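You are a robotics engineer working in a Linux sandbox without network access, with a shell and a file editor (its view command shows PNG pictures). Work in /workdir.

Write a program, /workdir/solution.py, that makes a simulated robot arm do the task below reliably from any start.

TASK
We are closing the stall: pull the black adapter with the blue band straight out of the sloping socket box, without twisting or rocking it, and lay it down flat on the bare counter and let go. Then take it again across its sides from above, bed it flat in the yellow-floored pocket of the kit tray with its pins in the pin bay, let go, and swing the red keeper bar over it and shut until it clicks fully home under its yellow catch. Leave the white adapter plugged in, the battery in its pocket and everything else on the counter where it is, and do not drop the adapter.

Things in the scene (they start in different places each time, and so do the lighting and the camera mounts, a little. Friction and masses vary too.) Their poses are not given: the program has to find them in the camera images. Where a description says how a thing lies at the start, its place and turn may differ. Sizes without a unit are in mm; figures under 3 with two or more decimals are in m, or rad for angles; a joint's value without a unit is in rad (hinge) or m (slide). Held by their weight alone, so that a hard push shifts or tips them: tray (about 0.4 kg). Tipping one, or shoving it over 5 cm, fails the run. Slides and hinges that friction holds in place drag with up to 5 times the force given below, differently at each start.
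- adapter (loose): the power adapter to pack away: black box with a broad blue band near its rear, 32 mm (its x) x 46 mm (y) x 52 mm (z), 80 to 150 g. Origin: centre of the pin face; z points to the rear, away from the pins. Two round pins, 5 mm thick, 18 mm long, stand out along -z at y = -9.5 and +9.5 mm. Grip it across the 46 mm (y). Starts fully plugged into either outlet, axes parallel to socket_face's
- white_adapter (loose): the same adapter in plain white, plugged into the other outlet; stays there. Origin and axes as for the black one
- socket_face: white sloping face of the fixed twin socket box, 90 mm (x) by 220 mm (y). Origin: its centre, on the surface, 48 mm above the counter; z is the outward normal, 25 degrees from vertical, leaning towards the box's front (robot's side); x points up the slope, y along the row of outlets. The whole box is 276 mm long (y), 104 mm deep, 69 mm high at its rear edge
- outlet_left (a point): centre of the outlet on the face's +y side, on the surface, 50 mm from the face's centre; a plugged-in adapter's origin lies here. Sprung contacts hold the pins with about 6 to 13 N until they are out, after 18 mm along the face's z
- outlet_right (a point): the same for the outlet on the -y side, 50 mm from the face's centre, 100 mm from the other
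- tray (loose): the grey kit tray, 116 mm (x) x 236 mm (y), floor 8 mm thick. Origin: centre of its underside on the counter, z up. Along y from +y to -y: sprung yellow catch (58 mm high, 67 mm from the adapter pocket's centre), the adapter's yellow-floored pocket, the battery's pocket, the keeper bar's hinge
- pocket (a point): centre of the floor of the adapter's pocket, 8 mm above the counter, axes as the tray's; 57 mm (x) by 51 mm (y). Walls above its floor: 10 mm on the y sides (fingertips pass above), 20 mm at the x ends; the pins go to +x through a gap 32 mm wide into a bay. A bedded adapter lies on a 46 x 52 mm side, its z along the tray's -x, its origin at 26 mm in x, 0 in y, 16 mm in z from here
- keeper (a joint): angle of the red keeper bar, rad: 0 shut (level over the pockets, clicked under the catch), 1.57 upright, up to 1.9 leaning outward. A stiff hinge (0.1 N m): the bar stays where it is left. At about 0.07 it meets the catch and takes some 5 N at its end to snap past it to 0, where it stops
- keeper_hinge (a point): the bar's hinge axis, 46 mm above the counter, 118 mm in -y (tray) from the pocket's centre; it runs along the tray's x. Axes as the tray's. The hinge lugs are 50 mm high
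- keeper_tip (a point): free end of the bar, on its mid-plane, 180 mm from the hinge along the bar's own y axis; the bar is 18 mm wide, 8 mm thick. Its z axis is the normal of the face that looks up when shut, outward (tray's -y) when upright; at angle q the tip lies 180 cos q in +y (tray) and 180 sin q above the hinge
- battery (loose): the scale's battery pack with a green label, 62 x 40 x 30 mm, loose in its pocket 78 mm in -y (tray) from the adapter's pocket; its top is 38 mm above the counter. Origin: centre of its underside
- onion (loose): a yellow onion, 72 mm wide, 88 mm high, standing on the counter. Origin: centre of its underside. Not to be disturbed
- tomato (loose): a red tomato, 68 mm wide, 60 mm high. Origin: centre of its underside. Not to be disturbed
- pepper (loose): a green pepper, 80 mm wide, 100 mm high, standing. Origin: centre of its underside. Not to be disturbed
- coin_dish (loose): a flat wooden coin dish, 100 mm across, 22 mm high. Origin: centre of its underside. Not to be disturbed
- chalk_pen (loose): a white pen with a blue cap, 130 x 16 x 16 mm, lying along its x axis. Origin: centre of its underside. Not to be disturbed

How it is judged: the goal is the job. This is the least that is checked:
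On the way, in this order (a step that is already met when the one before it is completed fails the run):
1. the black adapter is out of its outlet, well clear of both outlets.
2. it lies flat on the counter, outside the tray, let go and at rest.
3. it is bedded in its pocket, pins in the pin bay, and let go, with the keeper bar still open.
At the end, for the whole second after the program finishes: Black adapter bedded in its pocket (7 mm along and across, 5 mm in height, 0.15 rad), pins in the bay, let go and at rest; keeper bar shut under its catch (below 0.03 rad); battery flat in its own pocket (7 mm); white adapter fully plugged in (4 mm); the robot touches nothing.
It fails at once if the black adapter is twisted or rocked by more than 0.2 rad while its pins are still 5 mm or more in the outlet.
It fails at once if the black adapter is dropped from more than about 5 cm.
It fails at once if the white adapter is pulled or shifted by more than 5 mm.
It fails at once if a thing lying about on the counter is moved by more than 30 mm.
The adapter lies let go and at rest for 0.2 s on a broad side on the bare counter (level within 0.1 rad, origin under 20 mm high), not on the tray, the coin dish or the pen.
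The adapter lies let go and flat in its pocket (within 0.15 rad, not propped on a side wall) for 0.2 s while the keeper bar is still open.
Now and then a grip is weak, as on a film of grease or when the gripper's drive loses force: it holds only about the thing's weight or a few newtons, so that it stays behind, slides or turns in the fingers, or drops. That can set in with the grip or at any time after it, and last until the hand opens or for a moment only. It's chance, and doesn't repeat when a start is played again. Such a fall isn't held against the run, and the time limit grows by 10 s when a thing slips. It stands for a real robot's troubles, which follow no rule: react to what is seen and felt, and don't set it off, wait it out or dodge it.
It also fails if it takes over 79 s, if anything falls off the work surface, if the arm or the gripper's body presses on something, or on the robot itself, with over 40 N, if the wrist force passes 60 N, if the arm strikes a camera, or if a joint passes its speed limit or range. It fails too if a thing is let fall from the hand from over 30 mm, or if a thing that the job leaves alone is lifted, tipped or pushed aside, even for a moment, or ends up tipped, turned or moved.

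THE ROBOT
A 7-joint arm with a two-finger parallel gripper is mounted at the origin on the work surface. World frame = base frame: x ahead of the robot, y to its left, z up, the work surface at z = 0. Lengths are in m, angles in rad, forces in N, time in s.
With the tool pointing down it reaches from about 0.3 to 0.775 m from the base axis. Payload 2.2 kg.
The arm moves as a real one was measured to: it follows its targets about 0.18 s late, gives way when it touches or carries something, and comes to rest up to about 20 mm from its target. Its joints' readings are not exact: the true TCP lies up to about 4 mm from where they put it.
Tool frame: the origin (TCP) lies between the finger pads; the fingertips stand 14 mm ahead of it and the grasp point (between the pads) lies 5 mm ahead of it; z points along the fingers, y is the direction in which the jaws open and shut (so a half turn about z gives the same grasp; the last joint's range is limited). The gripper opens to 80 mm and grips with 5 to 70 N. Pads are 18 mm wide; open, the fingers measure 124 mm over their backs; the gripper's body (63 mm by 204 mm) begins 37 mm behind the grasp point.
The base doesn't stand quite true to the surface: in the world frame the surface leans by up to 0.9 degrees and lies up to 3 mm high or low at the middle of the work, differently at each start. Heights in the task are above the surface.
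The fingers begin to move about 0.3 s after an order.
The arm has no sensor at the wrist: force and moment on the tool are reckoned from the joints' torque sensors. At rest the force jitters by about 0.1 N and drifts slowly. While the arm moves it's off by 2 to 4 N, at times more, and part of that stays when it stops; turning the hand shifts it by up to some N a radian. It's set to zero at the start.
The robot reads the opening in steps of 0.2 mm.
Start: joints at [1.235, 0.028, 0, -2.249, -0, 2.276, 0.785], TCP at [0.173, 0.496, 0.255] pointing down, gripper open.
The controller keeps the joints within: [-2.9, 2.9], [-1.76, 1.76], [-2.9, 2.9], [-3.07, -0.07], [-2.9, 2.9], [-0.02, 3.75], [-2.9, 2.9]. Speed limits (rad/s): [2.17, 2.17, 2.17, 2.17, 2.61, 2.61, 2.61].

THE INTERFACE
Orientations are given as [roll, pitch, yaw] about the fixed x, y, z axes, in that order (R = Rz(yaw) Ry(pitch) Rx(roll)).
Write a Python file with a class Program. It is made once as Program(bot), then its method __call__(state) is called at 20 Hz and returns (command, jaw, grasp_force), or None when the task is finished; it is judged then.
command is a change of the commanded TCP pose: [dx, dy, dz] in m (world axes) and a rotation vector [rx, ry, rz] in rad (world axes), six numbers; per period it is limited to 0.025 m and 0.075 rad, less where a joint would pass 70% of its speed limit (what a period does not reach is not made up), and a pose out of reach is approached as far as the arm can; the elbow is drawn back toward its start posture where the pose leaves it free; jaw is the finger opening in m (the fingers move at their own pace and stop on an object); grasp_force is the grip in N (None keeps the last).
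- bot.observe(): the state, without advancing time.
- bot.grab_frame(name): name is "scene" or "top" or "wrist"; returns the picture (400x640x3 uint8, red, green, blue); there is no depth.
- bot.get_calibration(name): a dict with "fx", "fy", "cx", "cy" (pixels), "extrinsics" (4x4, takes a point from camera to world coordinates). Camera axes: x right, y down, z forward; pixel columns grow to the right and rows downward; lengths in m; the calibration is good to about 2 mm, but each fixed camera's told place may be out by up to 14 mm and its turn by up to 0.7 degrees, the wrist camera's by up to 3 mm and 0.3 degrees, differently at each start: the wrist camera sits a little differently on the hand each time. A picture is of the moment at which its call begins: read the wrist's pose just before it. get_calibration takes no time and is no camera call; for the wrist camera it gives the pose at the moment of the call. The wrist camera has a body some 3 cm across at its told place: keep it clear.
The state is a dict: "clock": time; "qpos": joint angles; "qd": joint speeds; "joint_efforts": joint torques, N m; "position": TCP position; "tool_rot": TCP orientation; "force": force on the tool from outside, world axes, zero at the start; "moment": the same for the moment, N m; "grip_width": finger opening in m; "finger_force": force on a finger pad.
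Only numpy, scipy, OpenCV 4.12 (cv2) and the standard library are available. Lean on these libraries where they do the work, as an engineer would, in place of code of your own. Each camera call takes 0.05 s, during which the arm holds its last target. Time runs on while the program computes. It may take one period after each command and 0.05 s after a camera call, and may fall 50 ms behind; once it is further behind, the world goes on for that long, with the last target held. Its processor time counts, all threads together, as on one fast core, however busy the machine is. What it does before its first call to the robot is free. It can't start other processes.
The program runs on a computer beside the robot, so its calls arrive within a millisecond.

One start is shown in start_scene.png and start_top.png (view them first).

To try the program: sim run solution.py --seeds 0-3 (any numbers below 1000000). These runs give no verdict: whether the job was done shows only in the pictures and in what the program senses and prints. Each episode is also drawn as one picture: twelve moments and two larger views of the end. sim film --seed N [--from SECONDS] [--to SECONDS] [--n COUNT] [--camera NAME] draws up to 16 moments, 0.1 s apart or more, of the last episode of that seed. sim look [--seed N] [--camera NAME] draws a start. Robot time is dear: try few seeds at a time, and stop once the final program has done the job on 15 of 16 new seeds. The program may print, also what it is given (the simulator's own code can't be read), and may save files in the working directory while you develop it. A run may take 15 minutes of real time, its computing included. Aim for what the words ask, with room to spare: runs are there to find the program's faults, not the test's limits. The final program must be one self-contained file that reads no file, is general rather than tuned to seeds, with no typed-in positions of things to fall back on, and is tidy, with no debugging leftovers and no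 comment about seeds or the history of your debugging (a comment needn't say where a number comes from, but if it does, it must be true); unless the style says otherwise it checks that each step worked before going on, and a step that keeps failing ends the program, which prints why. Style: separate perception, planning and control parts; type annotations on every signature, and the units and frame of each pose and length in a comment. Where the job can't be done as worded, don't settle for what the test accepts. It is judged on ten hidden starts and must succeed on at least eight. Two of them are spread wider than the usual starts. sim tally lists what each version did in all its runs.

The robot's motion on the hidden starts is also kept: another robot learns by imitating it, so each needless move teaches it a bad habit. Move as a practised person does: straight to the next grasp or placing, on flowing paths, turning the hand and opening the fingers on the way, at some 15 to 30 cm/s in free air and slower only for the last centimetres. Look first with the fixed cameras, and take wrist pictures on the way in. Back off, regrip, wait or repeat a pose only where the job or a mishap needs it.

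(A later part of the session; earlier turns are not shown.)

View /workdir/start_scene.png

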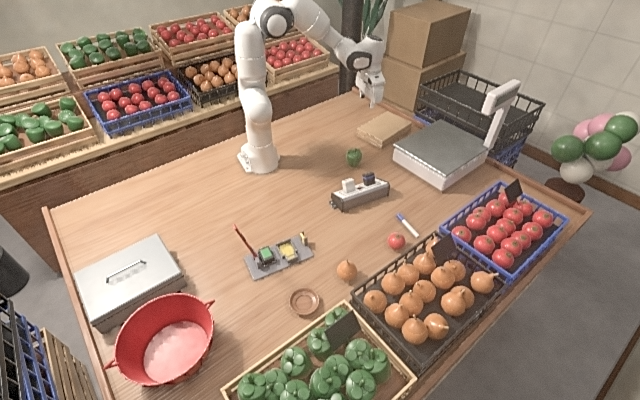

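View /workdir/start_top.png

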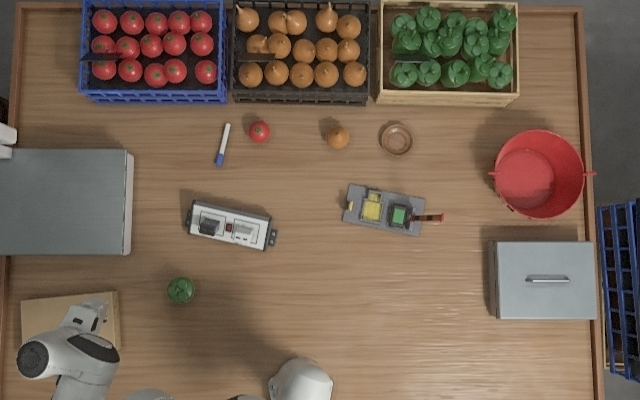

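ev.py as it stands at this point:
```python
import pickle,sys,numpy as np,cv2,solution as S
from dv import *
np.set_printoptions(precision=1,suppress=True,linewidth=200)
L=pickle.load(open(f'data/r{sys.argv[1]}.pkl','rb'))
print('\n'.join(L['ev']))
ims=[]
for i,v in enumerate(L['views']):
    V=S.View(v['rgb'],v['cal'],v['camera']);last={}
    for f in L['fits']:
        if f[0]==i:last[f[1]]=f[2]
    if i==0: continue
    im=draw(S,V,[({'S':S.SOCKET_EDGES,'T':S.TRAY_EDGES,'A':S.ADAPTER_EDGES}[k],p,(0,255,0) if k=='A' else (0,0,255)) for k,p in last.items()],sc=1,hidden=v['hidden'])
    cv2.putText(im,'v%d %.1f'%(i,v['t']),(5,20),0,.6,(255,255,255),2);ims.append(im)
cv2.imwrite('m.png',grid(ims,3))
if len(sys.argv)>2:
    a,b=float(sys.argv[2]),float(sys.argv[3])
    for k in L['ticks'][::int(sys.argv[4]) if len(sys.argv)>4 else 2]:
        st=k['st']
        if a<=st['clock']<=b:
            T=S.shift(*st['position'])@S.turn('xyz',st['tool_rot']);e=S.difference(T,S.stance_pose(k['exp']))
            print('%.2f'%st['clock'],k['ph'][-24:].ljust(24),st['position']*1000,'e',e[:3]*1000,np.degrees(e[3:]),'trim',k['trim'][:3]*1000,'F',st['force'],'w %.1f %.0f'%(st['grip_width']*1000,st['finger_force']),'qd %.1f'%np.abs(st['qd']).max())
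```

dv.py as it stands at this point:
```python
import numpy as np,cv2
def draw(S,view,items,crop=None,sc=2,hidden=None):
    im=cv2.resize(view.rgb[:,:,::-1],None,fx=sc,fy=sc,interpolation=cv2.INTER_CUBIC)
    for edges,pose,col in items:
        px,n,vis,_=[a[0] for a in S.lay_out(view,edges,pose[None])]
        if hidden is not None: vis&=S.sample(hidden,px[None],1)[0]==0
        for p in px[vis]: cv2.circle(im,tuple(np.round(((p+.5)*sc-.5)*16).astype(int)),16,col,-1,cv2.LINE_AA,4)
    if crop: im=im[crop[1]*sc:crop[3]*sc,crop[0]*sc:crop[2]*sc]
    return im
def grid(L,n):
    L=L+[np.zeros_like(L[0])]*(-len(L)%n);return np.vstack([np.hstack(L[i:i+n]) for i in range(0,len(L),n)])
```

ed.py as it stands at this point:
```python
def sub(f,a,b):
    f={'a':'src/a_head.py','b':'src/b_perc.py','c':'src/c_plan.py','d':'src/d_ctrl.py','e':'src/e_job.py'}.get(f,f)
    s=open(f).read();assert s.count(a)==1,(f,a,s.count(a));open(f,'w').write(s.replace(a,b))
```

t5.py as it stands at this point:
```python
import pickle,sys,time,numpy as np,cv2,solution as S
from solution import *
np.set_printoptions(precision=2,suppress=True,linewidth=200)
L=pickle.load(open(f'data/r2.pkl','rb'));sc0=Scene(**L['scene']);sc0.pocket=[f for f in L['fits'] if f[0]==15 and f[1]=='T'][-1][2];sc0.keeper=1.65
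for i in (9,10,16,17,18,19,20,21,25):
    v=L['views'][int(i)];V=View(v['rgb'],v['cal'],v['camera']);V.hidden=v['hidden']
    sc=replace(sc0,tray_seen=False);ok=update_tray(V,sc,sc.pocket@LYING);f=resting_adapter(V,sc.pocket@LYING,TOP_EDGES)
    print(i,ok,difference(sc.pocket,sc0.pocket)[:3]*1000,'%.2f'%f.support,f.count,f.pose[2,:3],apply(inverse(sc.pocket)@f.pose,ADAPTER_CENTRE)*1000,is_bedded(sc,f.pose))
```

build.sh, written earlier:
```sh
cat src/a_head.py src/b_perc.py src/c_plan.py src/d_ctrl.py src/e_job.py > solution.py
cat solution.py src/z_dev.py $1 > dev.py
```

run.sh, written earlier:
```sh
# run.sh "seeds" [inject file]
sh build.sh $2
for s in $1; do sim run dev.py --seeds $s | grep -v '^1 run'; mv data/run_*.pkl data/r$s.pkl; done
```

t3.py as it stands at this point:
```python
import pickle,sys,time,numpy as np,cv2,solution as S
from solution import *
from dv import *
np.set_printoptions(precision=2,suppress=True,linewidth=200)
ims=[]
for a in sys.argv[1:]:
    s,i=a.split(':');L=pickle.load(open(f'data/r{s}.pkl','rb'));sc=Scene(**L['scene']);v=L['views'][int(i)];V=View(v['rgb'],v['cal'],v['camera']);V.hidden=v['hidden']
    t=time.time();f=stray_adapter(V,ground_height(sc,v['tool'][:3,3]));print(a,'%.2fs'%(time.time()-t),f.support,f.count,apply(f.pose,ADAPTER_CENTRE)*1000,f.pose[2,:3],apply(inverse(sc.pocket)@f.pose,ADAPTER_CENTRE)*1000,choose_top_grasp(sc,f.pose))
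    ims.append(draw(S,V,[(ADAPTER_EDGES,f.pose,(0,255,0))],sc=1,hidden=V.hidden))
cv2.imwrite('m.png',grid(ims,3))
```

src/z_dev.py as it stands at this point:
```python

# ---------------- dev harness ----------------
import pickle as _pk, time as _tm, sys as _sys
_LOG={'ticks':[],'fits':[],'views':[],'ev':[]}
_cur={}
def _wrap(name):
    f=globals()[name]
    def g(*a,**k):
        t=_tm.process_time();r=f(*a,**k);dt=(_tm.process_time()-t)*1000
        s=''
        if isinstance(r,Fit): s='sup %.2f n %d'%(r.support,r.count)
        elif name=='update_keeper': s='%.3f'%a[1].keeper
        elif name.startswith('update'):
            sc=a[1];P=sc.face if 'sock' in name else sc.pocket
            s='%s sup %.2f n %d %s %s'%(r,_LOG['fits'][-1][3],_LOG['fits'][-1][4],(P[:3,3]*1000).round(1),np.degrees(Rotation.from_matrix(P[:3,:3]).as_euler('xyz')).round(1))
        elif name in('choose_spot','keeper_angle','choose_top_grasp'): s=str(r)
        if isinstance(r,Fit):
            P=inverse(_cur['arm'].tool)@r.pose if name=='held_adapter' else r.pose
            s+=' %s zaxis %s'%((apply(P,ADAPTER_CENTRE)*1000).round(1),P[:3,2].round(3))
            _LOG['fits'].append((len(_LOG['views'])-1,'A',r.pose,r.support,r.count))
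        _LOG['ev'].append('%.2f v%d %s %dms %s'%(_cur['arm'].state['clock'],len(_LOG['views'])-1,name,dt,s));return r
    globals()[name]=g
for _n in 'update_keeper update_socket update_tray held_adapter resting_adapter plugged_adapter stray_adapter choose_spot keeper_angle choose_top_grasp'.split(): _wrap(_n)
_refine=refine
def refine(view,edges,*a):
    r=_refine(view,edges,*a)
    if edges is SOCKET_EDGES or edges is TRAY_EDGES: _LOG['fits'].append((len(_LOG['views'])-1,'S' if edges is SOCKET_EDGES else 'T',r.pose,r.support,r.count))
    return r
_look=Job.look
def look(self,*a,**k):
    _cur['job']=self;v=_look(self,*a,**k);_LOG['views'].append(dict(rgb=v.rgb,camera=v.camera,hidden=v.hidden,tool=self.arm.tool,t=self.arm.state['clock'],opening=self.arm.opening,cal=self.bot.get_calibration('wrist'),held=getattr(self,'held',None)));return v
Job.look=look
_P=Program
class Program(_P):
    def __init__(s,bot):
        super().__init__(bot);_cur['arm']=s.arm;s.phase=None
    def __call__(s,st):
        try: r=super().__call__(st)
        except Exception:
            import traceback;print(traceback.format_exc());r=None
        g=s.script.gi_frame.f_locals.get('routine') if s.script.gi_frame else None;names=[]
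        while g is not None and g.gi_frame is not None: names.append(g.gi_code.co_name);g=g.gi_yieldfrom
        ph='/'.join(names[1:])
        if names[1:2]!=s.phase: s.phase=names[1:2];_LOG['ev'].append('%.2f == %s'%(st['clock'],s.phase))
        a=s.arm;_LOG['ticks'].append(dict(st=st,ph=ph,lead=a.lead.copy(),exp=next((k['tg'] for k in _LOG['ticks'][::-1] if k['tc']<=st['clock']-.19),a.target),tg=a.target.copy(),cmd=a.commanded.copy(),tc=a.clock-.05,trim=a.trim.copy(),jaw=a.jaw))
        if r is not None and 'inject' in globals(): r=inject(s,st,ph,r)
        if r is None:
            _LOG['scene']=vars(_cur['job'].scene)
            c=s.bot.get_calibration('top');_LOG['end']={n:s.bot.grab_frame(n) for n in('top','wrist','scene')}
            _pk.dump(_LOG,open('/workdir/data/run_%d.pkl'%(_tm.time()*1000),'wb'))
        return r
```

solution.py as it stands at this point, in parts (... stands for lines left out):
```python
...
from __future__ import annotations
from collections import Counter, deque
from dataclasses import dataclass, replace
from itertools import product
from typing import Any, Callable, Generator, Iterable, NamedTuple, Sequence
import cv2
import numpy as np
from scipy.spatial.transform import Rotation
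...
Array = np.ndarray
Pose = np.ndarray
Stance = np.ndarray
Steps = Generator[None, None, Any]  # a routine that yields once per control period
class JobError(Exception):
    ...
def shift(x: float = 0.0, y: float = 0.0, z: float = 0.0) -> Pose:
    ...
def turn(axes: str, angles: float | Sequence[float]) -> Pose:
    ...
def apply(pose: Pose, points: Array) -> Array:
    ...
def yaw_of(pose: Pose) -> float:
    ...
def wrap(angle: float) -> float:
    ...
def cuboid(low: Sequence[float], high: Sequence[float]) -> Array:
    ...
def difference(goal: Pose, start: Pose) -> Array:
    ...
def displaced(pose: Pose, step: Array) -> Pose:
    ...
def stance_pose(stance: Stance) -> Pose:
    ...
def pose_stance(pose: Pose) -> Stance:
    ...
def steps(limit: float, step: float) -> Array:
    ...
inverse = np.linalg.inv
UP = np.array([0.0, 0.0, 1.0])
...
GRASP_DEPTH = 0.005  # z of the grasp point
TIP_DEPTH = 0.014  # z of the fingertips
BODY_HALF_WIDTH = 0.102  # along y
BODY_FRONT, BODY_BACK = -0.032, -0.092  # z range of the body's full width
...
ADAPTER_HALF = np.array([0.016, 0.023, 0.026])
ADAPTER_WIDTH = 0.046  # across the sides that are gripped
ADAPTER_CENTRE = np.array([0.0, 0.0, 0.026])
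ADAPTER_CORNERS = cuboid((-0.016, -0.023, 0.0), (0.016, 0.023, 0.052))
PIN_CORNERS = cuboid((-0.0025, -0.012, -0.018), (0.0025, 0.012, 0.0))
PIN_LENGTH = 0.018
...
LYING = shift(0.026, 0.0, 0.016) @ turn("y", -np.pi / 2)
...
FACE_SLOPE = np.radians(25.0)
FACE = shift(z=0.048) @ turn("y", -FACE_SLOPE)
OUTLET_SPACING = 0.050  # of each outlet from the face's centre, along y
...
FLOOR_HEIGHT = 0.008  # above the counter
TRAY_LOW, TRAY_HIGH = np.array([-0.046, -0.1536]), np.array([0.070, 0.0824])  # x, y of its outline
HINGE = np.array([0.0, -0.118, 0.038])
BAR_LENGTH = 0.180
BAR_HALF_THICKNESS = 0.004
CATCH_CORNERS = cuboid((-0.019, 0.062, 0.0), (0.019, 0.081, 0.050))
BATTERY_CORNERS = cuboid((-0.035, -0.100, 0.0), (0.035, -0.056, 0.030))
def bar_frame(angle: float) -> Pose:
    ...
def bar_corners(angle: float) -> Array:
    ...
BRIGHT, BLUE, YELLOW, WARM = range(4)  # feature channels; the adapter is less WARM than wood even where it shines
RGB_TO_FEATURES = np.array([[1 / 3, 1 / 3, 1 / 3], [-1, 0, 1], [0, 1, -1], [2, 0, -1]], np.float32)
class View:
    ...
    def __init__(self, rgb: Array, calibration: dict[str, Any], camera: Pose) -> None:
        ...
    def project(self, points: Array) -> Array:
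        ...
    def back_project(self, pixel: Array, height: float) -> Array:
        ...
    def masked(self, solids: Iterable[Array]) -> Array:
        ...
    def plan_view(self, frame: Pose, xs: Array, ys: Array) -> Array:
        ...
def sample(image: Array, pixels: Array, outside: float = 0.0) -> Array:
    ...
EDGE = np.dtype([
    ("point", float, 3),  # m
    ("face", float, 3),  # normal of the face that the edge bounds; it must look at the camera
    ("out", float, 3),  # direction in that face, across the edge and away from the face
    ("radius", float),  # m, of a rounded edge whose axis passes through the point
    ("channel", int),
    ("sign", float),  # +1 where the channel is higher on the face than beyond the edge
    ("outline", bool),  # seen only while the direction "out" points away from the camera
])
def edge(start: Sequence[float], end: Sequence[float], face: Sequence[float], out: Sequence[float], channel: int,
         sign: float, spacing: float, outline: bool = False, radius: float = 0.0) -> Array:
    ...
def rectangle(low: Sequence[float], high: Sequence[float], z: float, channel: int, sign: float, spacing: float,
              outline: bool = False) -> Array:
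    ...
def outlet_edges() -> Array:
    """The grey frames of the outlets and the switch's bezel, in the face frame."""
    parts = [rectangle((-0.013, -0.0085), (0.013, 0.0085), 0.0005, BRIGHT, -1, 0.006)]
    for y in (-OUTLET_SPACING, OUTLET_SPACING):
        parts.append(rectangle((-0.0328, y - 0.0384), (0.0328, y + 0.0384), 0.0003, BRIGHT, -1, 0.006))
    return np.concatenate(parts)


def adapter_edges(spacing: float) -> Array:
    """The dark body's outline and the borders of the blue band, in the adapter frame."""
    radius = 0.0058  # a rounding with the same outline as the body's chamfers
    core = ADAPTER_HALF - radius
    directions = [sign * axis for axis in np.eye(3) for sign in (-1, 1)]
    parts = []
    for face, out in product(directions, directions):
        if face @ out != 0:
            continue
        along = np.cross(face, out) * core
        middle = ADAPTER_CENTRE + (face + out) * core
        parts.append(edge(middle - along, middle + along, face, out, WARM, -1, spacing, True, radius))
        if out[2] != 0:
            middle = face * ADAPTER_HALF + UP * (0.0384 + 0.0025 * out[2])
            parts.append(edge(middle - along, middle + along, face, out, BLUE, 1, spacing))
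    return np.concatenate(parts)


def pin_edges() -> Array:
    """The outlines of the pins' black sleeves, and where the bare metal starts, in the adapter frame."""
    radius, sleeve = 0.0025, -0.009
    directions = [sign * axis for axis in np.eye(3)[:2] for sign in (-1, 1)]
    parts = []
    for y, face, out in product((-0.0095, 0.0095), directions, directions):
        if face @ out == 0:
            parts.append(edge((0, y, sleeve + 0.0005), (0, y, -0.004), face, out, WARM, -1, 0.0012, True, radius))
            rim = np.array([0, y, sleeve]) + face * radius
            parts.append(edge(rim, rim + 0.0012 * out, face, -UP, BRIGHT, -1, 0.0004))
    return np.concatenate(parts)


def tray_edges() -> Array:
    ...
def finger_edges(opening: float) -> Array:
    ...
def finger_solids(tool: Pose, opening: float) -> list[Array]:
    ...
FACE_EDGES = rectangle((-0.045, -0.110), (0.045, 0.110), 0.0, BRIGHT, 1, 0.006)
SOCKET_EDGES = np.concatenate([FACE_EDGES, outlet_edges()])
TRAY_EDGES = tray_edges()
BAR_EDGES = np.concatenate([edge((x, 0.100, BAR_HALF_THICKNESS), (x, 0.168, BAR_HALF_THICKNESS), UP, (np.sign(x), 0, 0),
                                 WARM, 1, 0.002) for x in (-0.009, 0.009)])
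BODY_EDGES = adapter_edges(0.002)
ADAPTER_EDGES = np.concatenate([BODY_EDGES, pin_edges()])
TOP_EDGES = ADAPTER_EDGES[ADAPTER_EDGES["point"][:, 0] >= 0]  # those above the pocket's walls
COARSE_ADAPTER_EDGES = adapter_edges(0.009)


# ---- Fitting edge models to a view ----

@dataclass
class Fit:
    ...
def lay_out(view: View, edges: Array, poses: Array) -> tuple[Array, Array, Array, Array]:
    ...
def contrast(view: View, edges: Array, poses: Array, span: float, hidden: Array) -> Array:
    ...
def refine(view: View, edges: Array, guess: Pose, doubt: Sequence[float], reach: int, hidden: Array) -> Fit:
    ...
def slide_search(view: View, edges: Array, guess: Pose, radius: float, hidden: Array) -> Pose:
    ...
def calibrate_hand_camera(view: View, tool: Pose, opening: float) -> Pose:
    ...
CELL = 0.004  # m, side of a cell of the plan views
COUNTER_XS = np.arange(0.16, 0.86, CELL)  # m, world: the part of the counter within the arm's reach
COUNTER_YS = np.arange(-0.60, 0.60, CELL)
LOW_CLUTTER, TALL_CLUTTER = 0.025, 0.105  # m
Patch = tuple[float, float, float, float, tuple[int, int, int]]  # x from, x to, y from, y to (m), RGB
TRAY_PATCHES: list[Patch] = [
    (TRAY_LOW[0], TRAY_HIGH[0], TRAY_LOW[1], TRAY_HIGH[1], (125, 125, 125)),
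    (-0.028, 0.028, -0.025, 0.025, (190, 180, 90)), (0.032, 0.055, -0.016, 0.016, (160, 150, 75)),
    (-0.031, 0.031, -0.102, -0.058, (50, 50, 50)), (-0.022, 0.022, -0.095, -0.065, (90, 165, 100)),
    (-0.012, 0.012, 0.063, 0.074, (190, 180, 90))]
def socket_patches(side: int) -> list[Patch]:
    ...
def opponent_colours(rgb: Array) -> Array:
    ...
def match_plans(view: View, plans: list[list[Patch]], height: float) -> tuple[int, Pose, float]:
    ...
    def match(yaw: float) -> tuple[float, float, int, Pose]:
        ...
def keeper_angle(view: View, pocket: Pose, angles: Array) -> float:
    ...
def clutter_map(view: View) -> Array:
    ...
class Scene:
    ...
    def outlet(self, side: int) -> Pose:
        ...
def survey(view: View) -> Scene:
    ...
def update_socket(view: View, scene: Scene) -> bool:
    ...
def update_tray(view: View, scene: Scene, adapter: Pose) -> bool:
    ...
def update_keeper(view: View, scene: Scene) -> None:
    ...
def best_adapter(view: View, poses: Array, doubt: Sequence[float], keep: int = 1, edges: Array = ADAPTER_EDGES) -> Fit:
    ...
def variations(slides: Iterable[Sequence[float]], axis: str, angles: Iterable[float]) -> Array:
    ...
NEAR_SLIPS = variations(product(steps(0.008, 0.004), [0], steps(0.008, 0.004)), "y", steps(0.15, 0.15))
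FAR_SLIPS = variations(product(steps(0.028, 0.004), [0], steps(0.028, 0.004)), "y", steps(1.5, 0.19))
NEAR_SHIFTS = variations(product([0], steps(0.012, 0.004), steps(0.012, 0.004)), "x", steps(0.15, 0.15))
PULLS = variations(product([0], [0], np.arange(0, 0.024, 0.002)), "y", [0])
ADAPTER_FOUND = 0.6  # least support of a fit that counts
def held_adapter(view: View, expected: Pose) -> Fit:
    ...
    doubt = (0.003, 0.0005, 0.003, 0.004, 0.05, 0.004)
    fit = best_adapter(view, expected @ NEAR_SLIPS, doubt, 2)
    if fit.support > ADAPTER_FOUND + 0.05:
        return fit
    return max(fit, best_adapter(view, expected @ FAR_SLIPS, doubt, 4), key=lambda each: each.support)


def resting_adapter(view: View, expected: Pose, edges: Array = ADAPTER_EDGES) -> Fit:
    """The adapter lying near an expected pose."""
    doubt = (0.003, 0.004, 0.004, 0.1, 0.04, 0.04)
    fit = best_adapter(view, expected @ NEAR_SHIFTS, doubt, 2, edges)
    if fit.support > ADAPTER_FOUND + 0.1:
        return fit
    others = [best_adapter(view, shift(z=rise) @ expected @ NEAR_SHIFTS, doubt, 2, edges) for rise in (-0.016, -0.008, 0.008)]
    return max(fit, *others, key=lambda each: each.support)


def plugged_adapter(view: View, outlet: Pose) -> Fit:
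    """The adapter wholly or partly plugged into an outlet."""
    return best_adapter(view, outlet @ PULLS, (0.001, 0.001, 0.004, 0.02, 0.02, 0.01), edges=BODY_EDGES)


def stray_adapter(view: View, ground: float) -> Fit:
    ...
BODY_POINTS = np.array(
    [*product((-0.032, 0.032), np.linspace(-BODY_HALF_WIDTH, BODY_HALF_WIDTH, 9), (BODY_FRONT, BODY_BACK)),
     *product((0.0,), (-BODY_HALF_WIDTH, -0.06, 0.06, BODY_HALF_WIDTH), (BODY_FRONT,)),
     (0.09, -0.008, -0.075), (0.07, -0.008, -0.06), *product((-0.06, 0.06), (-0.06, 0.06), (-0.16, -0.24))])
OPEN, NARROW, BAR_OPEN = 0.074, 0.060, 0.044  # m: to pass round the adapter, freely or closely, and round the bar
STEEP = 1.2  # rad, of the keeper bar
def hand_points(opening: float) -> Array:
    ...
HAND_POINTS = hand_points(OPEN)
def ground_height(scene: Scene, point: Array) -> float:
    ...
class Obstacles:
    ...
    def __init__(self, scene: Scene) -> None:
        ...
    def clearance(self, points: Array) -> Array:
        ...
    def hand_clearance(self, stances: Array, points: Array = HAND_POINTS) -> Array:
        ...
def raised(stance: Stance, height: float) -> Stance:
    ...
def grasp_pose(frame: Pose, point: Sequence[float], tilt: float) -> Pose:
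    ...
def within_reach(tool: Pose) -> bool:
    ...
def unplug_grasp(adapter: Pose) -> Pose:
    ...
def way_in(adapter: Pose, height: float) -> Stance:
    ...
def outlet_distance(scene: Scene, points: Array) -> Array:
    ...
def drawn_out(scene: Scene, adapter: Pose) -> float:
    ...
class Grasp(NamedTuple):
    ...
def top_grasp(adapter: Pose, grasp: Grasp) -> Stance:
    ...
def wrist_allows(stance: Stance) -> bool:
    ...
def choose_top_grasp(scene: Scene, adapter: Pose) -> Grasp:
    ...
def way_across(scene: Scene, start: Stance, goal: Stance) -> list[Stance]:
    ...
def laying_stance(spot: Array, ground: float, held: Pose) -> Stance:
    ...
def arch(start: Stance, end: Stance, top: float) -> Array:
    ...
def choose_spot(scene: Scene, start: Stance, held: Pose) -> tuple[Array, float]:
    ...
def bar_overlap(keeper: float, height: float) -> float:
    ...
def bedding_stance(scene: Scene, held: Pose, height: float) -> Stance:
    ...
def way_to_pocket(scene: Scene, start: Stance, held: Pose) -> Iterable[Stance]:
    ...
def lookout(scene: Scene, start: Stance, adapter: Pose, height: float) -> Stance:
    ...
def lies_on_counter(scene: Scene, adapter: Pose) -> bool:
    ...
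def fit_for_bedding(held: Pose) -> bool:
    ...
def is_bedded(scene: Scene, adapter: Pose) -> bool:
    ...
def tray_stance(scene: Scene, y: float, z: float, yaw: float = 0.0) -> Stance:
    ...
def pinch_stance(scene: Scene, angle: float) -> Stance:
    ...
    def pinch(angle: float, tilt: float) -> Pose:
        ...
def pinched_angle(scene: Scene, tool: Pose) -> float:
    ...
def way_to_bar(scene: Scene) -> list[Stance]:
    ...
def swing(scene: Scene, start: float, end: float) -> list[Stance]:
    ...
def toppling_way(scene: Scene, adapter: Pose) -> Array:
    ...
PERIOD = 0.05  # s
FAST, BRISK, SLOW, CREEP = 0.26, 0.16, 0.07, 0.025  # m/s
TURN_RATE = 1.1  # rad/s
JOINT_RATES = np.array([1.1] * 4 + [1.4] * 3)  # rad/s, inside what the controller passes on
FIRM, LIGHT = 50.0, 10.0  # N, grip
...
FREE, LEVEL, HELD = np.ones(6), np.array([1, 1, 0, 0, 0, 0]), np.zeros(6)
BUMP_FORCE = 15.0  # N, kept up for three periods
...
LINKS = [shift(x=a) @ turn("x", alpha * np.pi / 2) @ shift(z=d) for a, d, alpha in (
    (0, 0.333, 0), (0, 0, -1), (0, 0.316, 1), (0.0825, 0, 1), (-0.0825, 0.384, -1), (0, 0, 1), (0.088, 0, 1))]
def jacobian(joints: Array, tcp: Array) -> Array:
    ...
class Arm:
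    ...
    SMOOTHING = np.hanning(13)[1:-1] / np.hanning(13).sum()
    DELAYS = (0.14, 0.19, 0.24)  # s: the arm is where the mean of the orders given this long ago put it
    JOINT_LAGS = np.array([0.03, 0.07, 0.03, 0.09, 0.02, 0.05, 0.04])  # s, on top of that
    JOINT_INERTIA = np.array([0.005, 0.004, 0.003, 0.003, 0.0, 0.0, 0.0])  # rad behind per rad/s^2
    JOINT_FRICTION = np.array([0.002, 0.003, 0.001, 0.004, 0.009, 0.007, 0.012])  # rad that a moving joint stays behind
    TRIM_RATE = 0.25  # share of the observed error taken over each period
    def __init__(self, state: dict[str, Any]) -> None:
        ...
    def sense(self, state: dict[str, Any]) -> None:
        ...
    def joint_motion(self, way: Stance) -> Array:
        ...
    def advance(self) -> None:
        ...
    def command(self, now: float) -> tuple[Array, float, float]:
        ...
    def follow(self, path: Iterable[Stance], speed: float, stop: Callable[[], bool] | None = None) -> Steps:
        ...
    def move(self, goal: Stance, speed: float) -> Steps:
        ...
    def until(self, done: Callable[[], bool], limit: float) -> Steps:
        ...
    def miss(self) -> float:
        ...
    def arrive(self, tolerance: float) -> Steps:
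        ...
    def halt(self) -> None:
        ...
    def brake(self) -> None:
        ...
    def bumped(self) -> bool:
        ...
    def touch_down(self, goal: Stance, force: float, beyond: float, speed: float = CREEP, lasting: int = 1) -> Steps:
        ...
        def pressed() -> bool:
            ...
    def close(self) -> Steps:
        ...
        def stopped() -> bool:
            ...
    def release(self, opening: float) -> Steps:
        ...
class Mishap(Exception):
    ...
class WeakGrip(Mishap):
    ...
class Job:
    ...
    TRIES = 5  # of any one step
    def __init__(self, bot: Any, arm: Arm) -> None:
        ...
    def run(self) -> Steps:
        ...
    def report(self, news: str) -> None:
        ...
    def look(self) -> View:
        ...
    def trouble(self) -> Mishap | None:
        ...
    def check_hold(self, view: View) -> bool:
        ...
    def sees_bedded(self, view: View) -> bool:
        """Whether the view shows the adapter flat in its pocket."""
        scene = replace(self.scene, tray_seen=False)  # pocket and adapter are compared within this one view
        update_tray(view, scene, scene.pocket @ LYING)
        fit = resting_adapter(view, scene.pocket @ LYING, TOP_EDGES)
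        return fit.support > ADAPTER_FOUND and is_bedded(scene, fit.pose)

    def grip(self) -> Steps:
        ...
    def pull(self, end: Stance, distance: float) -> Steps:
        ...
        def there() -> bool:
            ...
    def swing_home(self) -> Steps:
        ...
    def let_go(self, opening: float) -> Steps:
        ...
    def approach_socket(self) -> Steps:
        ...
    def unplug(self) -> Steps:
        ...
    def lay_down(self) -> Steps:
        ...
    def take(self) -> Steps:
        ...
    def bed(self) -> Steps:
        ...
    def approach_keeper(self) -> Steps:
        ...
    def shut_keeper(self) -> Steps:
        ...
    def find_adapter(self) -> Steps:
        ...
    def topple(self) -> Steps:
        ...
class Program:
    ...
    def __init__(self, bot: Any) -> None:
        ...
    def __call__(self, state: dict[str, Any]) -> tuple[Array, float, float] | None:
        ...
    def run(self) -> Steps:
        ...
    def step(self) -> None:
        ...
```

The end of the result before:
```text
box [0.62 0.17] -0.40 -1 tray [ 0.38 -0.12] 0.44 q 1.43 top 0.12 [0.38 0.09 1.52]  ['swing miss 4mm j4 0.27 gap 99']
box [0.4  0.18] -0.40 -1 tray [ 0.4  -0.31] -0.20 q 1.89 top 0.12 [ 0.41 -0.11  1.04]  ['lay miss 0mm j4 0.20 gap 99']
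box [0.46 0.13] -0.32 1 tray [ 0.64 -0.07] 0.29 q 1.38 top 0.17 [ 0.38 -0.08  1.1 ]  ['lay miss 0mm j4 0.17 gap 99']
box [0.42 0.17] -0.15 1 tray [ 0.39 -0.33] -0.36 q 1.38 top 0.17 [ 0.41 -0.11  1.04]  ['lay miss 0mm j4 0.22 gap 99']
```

```bash
cd /workdir; sh run.sh "20 21 22 23" | grep -v -e drawn -e printed; python3 sm.py 20 21 22 23; awk 'length>120{print FILENAME":"FNR": "length}' src/[a-e]*.py; python3 - <<'E'
import ast,re
s=open('solution.py').read();t=ast.parse(s)
names=set()
for n in ast.walk(t):
    if isinstance(n,(ast.FunctionDef,ast.ClassDef)):
        names.add(n.name)
        if isinstance(n,ast.FunctionDef) and (n.returns is None or any(a.annotation is None and a.arg!='self' for a in n.args.args)): print('untyped',n.name)
    if isinstance(n,ast.Name) and isinstance(n.ctx,ast.Store): names.add(n.id)
    if isinstance(n,ast.Attribute) and isinstance(n.ctx,ast.Store): names.add(n.attr)
    if isinstance(n,ast.alias): names.add(n.asname or n.name)
print([n for n in names if len(re.findall(r'\b'+n+r'\b',s))<2]);print(len(s.splitlines()))
E
```

View /workdir/m.png

```text
seed 20: ran (25.56 s, 0.21 s of it while the program computed)
  peaks (forces smoothed over 0.04 s; joint_speed as a share of its limit): {'wrist_N': 24.75, 'joint_speed': 0.64}
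    Done: the adapter is packed and the keeper bar is shut.
seed 21: ran (30.54 s, 0.19 s of it while the program computed)
  peaks (forces smoothed over 0.04 s; joint_speed as a share of its limit): {'wrist_N': 25.94, 'joint_speed': 0.67}
    12.5 s: the grip has lost its force
    14.4 s: the grip has lost its force
    21.1 s: the adapter does not lie flat in its pocket
    Done: the adapter is packed and the keeper bar is shut.
seed 22: ran (26.24 s, 0.19 s of it while the program computed)
  peaks (forces smoothed over 0.04 s; joint_speed as a share of its limit): {'wrist_N': 26.12, 'joint_speed': 0.67}
    17.3 s: the adapter does not lie flat in its pocket
    Done: the adapter is packed and the keeper bar is shut.
seed 23: ran (25.36 s, 0.21 s of it while the program computed)
  peaks (forces smoothed over 0.04 s; joint_speed as a share of its limit): {'wrist_N': 26.07, 'joint_speed': 0.64}
    Done: the adapter is packed and the keeper bar is shut.
20 T 24.1 q ['1.694', '-0.00'] tray moved [ 1.7 -1.3] -0.1deg bed [-0.6 -4.2  3.6] 0.3deg dF {'approa': 5.5, 'unplug': 5.1, 'lay_do': 5.3, 'take': 3.6, 'bed': 4.7, 'shut_k': 26.1}
     update_soc .92 .95 .98 | plugged_ad .95 .97 | held_adapt .89 .93 .78 .78 .75 | resting_ad .85 .90 | update_tra .63 .61 .66 .71 .79
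21 T 29.0 q ['1.709', '0.004'] tray moved [ 2.  -0.8] -0.1deg bed [ 2.5 -8.7  2.8] 0.3deg dF {'approa': 4.3, 'unplug': 4.6, 'lay_do': 5.6, 'take': 7.4, 'bed': 9.4, 'find_a': 3.4, 'shut_k': 28.0}
     update_soc .97 .96 .98 | plugged_ad .93 .90 | held_adapt .92 .94 .85 .88 .86 | resting_ad .83 .74 .81 .67 .73 | update_tra .66 .63 .58 .70 .70 .68
22 T 24.7 q ['1.499', '0.003'] tray moved [0.6 0.2] 0.4deg bed [ 2.3 -7.   2.8] -0.4deg dF {'approa': 3.3, 'unplug': 6.1, 'lay_do': 3.9, 'take': 2.9, 'bed': 4.8, 'find_a': 2.9, 'shut_k': 27.0}
     update_soc .95 .99 .97 | plugged_ad .91 .92 | held_adapt .85 .94 .81 .76 .85 | resting_ad .83 .65 .68 | update_tra .71 .77 .76 .78 .89 .90
23 T 23.9 q ['1.709', '0.003'] tray moved [2.3 0.3] -0.2deg bed [-0.5 -1.9 -0.1] 0.8deg dF {'approa': 4.0, 'unplug': 5.5, 'lay_do': 3.8, 'take': 3.3, 'bed': 5.9, 'shut_k': 28.9}
     update_soc .97 .96 .98 | plugged_ad .95 .79 | held_adapt .94 .96 .74 .75 .71 | resting_ad .80 .88 | update_tra .68 .67 .59 .71 .57
src/b_perc.py:397: 127
src/b_perc.py:452: 126
src/c_plan.py:98: 121
src/c_plan.py:195: 121
src/c_plan.py:243: 124
src/d_ctrl.py:67: 121
src/d_ctrl.py:88: 121
['__call__', 'yaw_of', 'Program', 'annotations']
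1516
```

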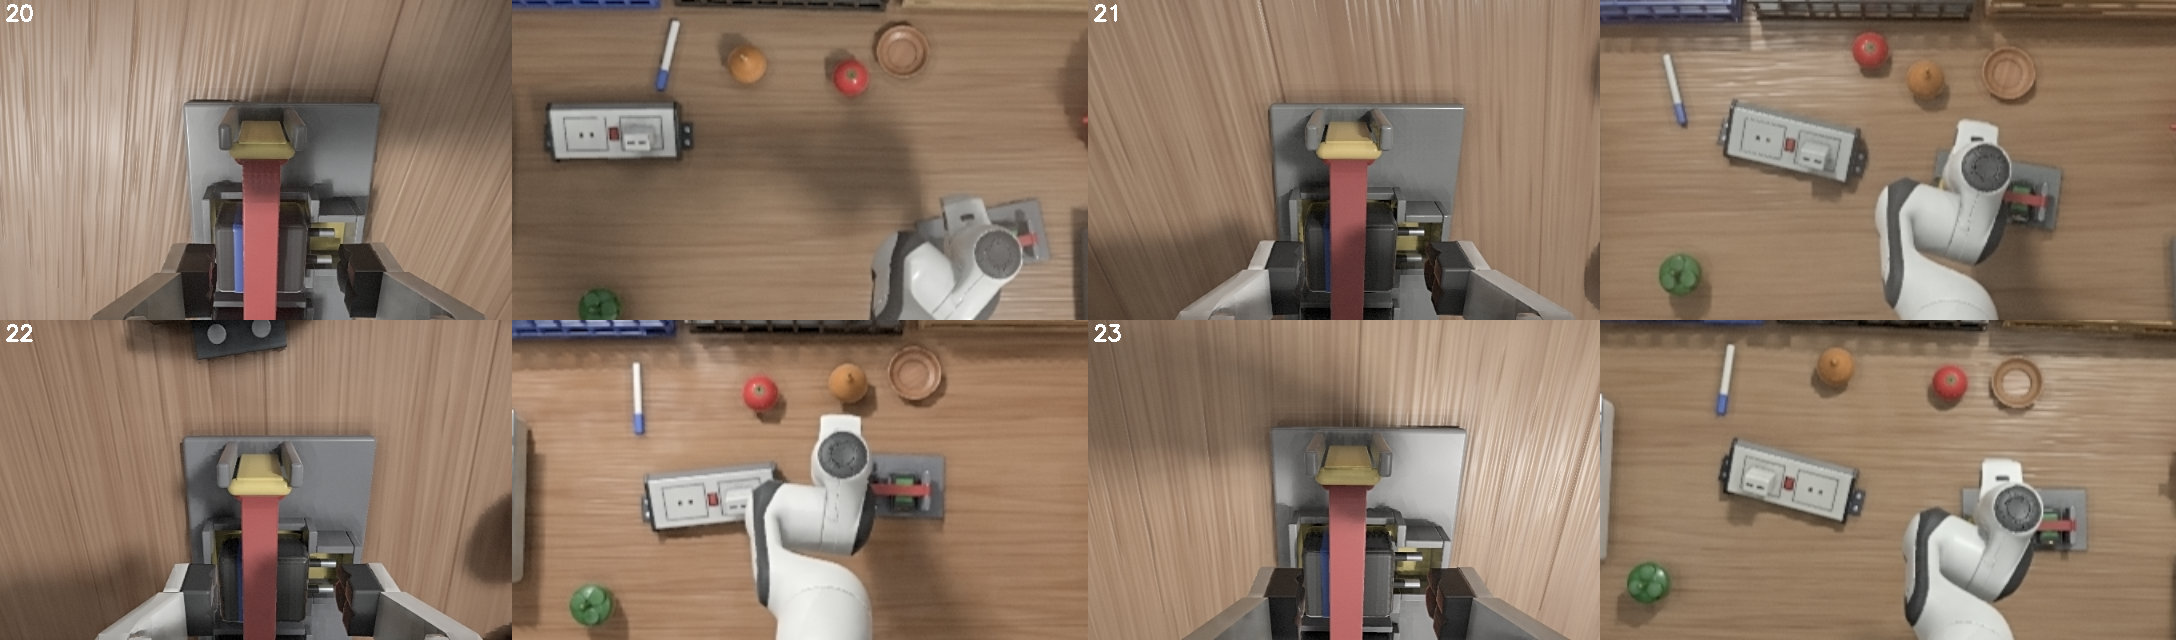

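```bash
cd /workdir; python3 ev.py 21 12 15.5 1 | grep ' e \[' | cut -c1-170 | awk '{print $1,$2,$(NF-3),$(NF-2)}' | tr '\n' ';'; echo; cat > t7.py <<'E'
import pickle,sys,time,numpy as np,cv2,solution as S
from solution import *
from dv import *
np.set_printoptions(precision=2,suppress=True,linewidth=200)
ims=[]
for s in sys.argv[1:]:
  L=pickle.load(open(f'data/r{s}.pkl','rb'));sc0=Scene(**L['scene'])
  i=[int(e.split()[1][1:]) for e in L['ev'] if 'held_ad' in e][-1]
  sc0.pocket=[f for f in L['fits'] if f[0]==i and f[1]=='T'][-1][2];sc0.keeper=float(L['ev'][0].split()[-1])
  for i in [int(e.split()[1][1:]) for e in L['ev'] if 'resting' in e and int(e.split()[1][1:])>i]:
    v=L['views'][int(i)];V=View(v['rgb'],v['cal'],v['camera']);V.hidden=v['hidden']
    sc=replace(sc0,tray_seen=False);ok=update_tray(V,sc,sc.pocket@LYING);f=resting_adapter(V,sc.pocket@LYING,TOP_EDGES)
    print(s,i,ok,difference(sc.pocket,sc0.pocket)[:3]*1000,'%.2f'%f.support,f.count,f.pose[2,:3],apply(inverse(sc.pocket)@f.pose,ADAPTER_CENTRE)*1000,is_bedded(sc,f.pose))
    c=V.project(apply(f.pose,ADAPTER_CENTRE)).astype(int)
    ims.append(draw(S,V,[(TOP_EDGES,f.pose,(0,255,0))],crop=(c[0]-100,min(c[1]-100,200),c[0]+100,min(c[1]+100,400)),sc=3,hidden=V.hidden))
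cv2.imwrite('m.png',grid(ims,3))
E
python3 t7.py 20 21 22 23
```

View /workdir/m.png

```text
12.04 take/grip/close/until 71.7 0;12.09 take/grip/close/until 67.9 0;12.14 take/grip/close/until 63.1 0;12.19 take/grip/close/until 58.3 0;12.24 take/grip/close/until 53.3 0;12.29 take/grip/close/until 48.4 1;12.34 take/grip/close/until 45.6 50;12.39 take/move/follow 45.6 50;12.44 take/move/follow 45.6 50;12.49 take/move/follow 45.6 50;12.54 let_go/release/until 45.9 16;12.59 let_go/release/until 45.9 9;12.64 let_go/release/until 45.9 8;12.69 let_go/release/until 45.9 8;12.74 let_go/release/until 45.9 8;12.79 let_go/release/until 45.9 8;12.84 let_go/release/until 45.9 8;12.89 let_go/release/until 48.1 0;12.94 take/move/follow 52.2 0;12.99 take/move/follow 56.7 0;13.04 take/move/follow 61.7 0;13.09 take/move/follow 66.7 0;13.14 take/move/follow 71.1 0;13.19 take/move/follow 73.1 0;13.24 take/move/follow 73.5 0;13.29 take/move/follow 73.8 0;13.39 take/move/follow 74.0 0;13.44 take/move/follow 74.0 0;13.49 take/move/follow 74.0 0;13.54 take/move/follow 74.0 0;13.59 take/grip/close/until 74.0 0;13.64 take/grip/close/until 74.0 0;13.69 take/grip/close/until 74.0 0;13.74 take/grip/close/until 74.0 0;13.79 take/grip/close/until 74.0 0;13.84 take/grip/close/until 74.0 0;13.89 take/grip/close/until 74.0 0;13.94 take/grip/close/until 71.7 0;13.99 take/grip/close/until 67.9 0;14.04 take/grip/close/until 63.1 0;14.09 take/grip/close/until 58.3 0;14.14 take/grip/close/until 53.3 0;14.19 take/grip/close/until 48.4 0;14.24 take/grip/close/until 45.2 50;14.29 take/move/follow 45.2 50;14.34 take/move/follow 45.2 50;14.39 take/move/follow 45.2 50;14.44 let_go/release/until 45.6 17;14.49 let_go/release/until 45.9 10;14.54 let_go/release/until 45.9 10;14.59 let_go/release/until 45.9 10;14.64 let_go/release/until 45.9 10;14.69 let_go/release/until 45.9 10;14.74 let_go/release/until 45.9 10;14.79 let_go/release/until 48.1 0;14.84 take/move/follow 52.0 0;14.89 take/move/follow 56.7 0;14.94 take/move/follow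 61.5 0;14.99 take/move/follow 66.5 0;15.09 take/move/follow 73.1 0;15.14 take/move/follow 73.5 0;15.19 take/move/follow 73.8 0;15.24 take/move/follow 74.0 0;15.29 take/grip/close/until 74.0 0;15.34 take/grip/close/until 74.0 0;15.39 take/grip/close/until 74.0 0;15.44 take/grip/close/until 74.0 0;15.49 take/grip/close/until 74.0 0;
20 11 True [-0.06 -1.8   2.33] 0.90 122 [ 1.   -0.02  0.04] [-0.33 -2.46 17.32] True
21 13 True [ 0.53  3.4  -0.78] 0.67 84 [ 1.   -0.    0.09] [-7.27 -9.14  2.63] False
21 14 True [-1.31 -4.88  1.94] 0.73 91 [1.   0.01 0.02] [ 2.79 -0.29 16.02] True
22 11 True [-0.11 -0.5   0.1 ] 0.65 88 [1.   0.01 0.08] [-7.5   3.12  2.72] False
22 12 True [-0.4  -5.93  2.14] 0.68 85 [ 1.   -0.01  0.04] [ 2.36 -1.59 16.77] True
23 11 True [-0.37 -0.36 -0.76] 0.88 119 [ 1.   -0.01  0.05] [-0.14 -1.49 16.66] True
```

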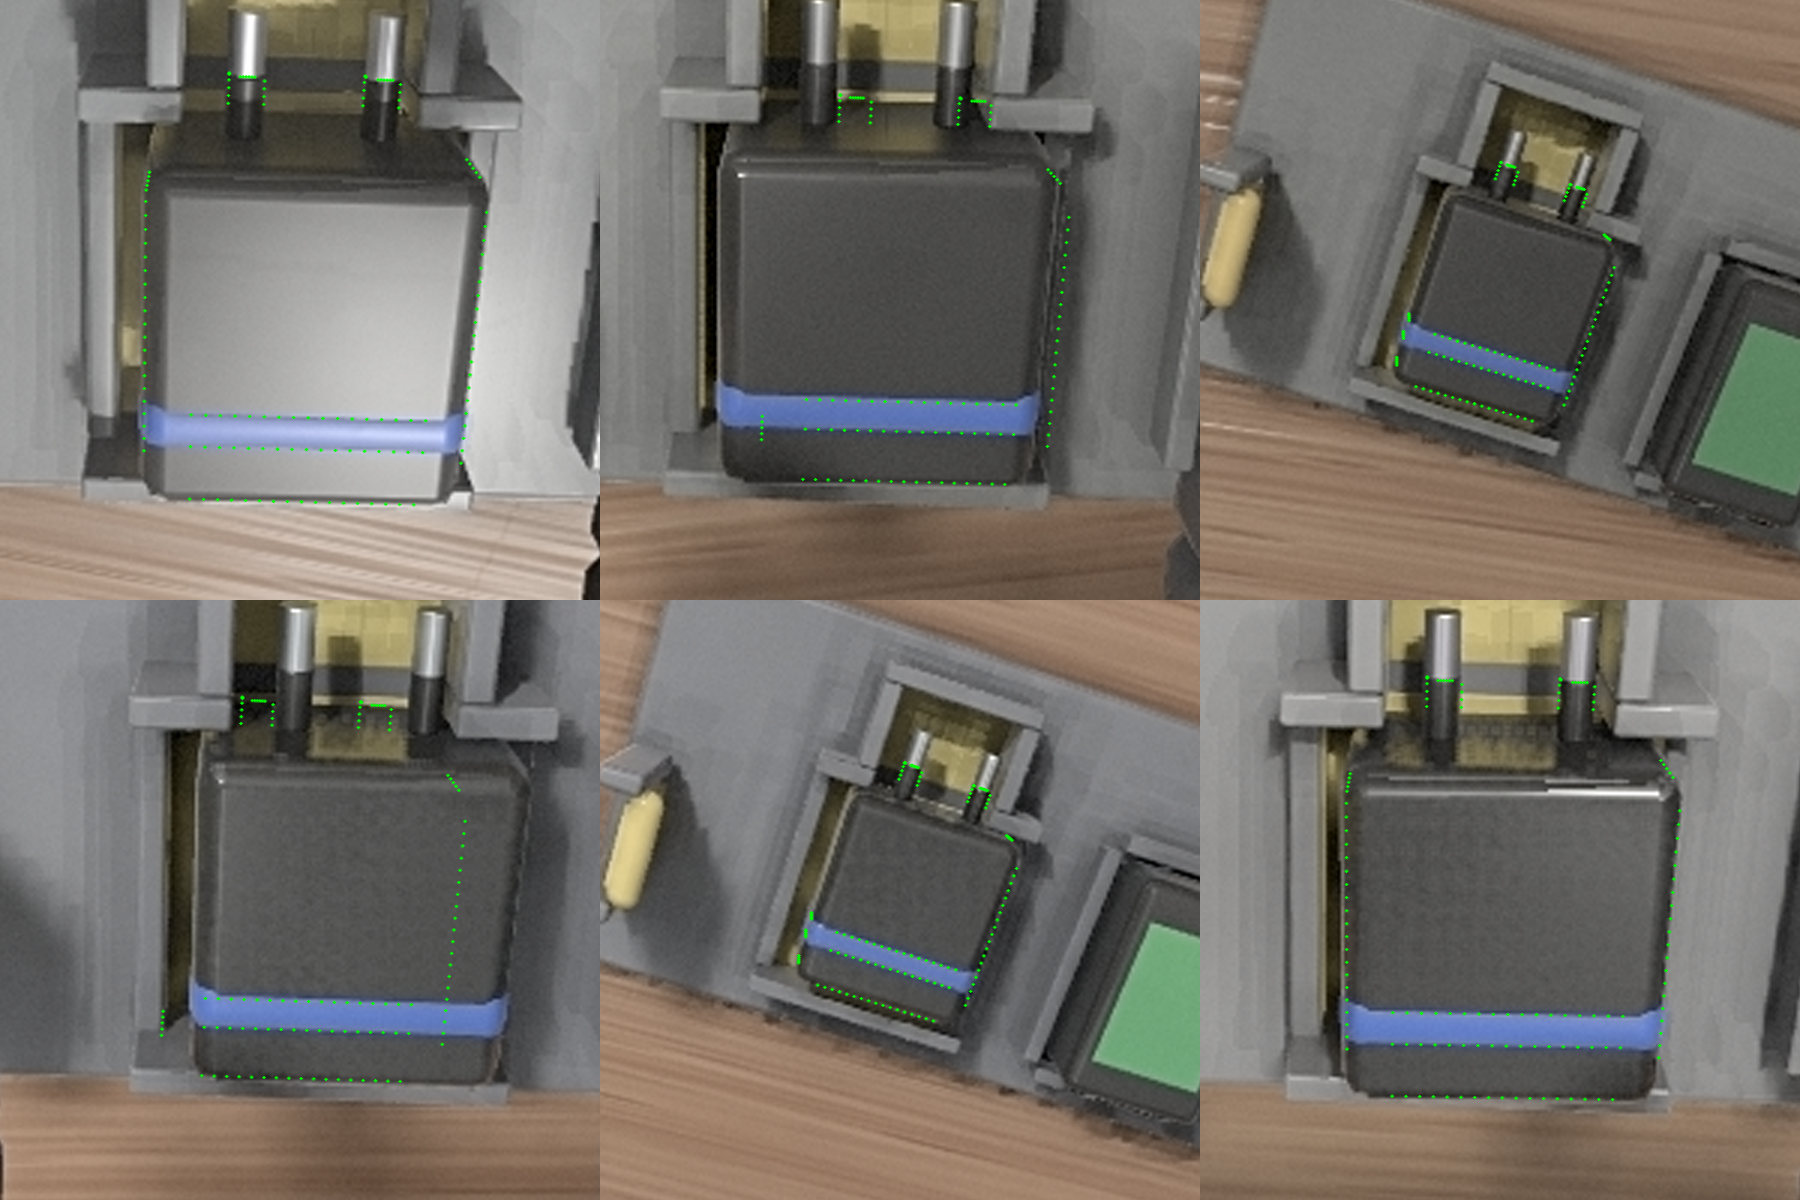

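```bash
cd /workdir; python3 - <<'E'
from ed import sub
sub('b','''TOP_EDGES = ADAPTER_EDGES[ADAPTER_EDGES["point"][:, 0] >= 0]  # those above the pocket's walls
''','''MARK_EDGES = np.concatenate([BODY_EDGES[BODY_EDGES["channel"] == BLUE], band_ends(), pin_edges()])
''')
sub('b','''def pin_edges()''','''def band_ends() -> Array:
    """The outline of the blue band where it turns from the upper broad side down the narrow ones (adapter frame)."""
    x, y, _ = ADAPTER_HALF - ROUNDING
    sides = [((1, 0, 0), (0, sign, 0)) for sign in (-1, 1)]
    return np.concatenate([edge((x, y * out[1], 0.0368), (x, y * out[1], 0.0400), *pair, BLUE, 1, 0.0003, True, ROUNDING)
                           for face, out in sides for pair in ((face, out), (out, face))])


def pin_edges()''')
sub('b','''    radius = 0.0058  # a rounding with the same outline as the body's chamfers
    core = ADAPTER_HALF - radius
''','''    core = ADAPTER_HALF - ROUNDING
''')
sub('b',"face, out, WARM, -1, spacing, True, radius))","face, out, WARM, -1, spacing, True, ROUNDING))")
sub('b','''def adapter_edges(''','''ROUNDING = 0.0058  # m, radius that gives the adapter's body the same outline as its chamfers do


def adapter_edges(''')
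sub('b','''def resting_adapter(view: View, expected: Pose, edges: Array = ADAPTER_EDGES) -> Fit:''','''def resting_adapter(view: View, expected: Pose) -> Fit:''')
sub('b',"NEAR_SHIFTS, doubt, 2, edges)\n","NEAR_SHIFTS, doubt, 2)\n")
sub('b',"NEAR_SHIFTS, doubt, 2, edges) for","NEAR_SHIFTS, doubt, 2) for")
sub('b','''def plugged_adapter(''','''def bedded_adapter(view: View, pocket: Pose) -> Fit:
    """The adapter in its pocket. The dark gaps there blur its outline, so only its band and pins are used."""
    doubt = (0.002, 0.003, 0.003, 0.04, 0.04, 0.04)
    fits = [refine(view, MARK_EDGES, pocket @ shift(x, y) @ LYING, doubt, 6, view.hidden)
            for x, y in product(steps(0.0025, 0.0025), repeat=2)]
    return max(fits, key=lambda fit: fit.count)


def plugged_adapter(''')
sub('e',"resting_adapter(view, scene.pocket @ LYING, TOP_EDGES)","bedded_adapter(view, scene.pocket)")
sub('src/z_dev.py',"'update_keeper ","'bedded_adapter update_keeper ")
sub('t7.py',"resting_adapter(V,sc.pocket@LYING,TOP_EDGES)","bedded_adapter(V,sc.pocket)")
sub('t7.py',"TOP_EDGES","MARK_EDGES")
sub('t7.py',"    c=V.project","""    print('      neg',[('%.2f'%g.support,is_bedded(replace(sc,pocket=P),g.pose)) for P in [sc.pocket@inverse(D) for D in (shift(0,.006,.005)@turn('x',.22),shift(0,-.006,.005)@turn('x',-.22),shift(-.007,0,.01)@turn('y',.39),shift(.007,0,.01)@turn('y',-.39),shift(0,0,.02),turn('z',3.14))] for g in [bedded_adapter(V,P)]])
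    c=V.project""")
sub('t5.py',"resting_adapter(V,sc.pocket@LYING,TOP_EDGES)","bedded_adapter(V,sc.pocket)")
E
sh build.sh; python3 t5.py; python3 t7.py 20 21 22 23 8 7 6 5 4 1 2>&1 | sed 's/np.//g'
```

```text
9 True [-2.09 -7.47  0.49] 0.32 31 [ 1.   -0.02  0.  ] [ 1.89  7.86 16.13] False
10 True [-1.14 -1.84 -0.28] 0.23 24 [ 1.   -0.01  0.02] [-0.82  0.37 16.89] True
16 True [0.07 1.53 0.43] 0.62 49 [ 1.   -0.02 -0.01] [ 1.63 -2.95 15.52] True
17 True [-0.89 -6.69  0.61] 0.80 84 [ 1.   -0.    0.01] [ 2.05 -1.77 15.87] True
18 True [ 0.17 -1.22 -0.31] 0.73 70 [ 1.   -0.01  0.02] [ 1.81 -1.84 15.61] True
19 True [-0.87 -5.93  0.78] 0.90 86 [ 1.   -0.01  0.01] [ 2.09 -1.58 15.87] True
20 True [-0.76 -7.01  0.16] 0.92 88 [ 1.   -0.01  0.01] [ 2.29 -1.62 16.07] True
21 True [ 0.22 -0.78 -0.27] 0.77 74 [1.   0.   0.02] [ 1.87 -1.69 15.52] True
25 True [ 1.81 -0.17  0.42] 0.63 57 [ 1.    0.01 -0.  ] [ 1.   -1.4  15.56] True
20 11 True [-0.06 -1.8   2.33] 0.80 77 [ 1.   -0.03  0.03] [-0.03 -2.35 17.51] True
      neg [('0.71', True), ('0.45', True), ('0.30', True), ('0.67', True), ('0.28', True), ('0.24', True)]
21 13 True [ 0.53  3.4  -0.78] 0.70 67 [ 1.   -0.02  0.03] [ 1.95 -3.37 16.25] True
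      neg [('0.67', True), ('0.49', True), ('0.46', True), ('0.51', True), ('0.34', True), ('0.24', True)]
21 14 True [-1.31 -4.88  1.94] 0.82 86 [1.   0.   0.01] [ 2.67  0.02 14.9 ] True
      neg [('0.70', True), ('0.75', True), ('0.69', True), ('0.67', True), ('0.60', True), ('0.30', False)]
22 11 True [-0.11 -0.5   0.1 ] 0.69 72 [1.   0.01 0.04] [ 1.78 -2.24 16.48] True
      neg [('0.67', True), ('0.50', True), ('0.36', True), ('0.60', True), ('0.29', True), ('0.22', False)]
22 12 True [-0.4  -5.93  2.14] 0.83 87 [ 1.   -0.    0.02] [ 2.33 -1.5  15.48] True
      neg [('0.69', True), ('0.79', False), ('0.69', True), ('0.68', True), ('0.53', True), ('0.35', False)]
23 11 True [-0.37 -0.36 -0.76] 0.77 74 [ 1.   -0.01  0.03] [ 0.36 -1.56 17.2 ] True
      neg [('0.64', True), ('0.50', False), ('0.35', False), ('0.51', True), ('0.27', True), ('0.23', True)]
8 16 True [-0.19  0.52  0.19] 0.87 74 [ 1.   -0.01  0.04] [ 1.54 -2.05 15.9 ] True
      neg [('0.78', True), ('0.58', True), ('0.50', True), ('0.72', True), ('0.29', True), ('0.12', True)]
7 11 True [0.51 0.8  0.42] 0.72 65 [ 1.    0.02 -0.01] [-0.29 -1.42 15.98] True
      neg [('0.64', False), ('0.28', True), ('0.34', True), ('0.50', False), ('0.31', True), ('0.12', True)]
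6 11 True [0.   0.12 0.99] 0.77 74 [ 1.   -0.02  0.01] [ 1.61  1.19 16.84] True
      neg [('0.42', True), ('0.68', False), ('0.29', True), ('0.49', True), ('0.25', False), ('0.00', True)]
5 11 True [ 0.12  1.1  -1.62] 0.70 67 [1.   0.02 0.02] [ 1.76 -2.18 17.94] True
      neg [('0.71', False), ('0.48', True), ('0.33', True), ('0.46', True), ('0.29', True), ('0.19', True)]
4 11 True [-0.58  3.52 -3.74] 0.53 51 [ 1.   -0.05  0.08] [-0.24 -4.16 20.93] True
      neg [('0.41', False), ('0.25', True), ('0.31', True), ('0.34', True), ('0.29', True), ('0.18', True)]
1 11 True [1.6  4.14 0.37] 0.51 35 [ 1.   -0.02 -0.04] [-2.39  4.82 12.63] True
      neg [('0.51', True), ('0.34', True), ('0.33', True), ('0.57', False), ('0.34', True), ('0.03', True)]
```

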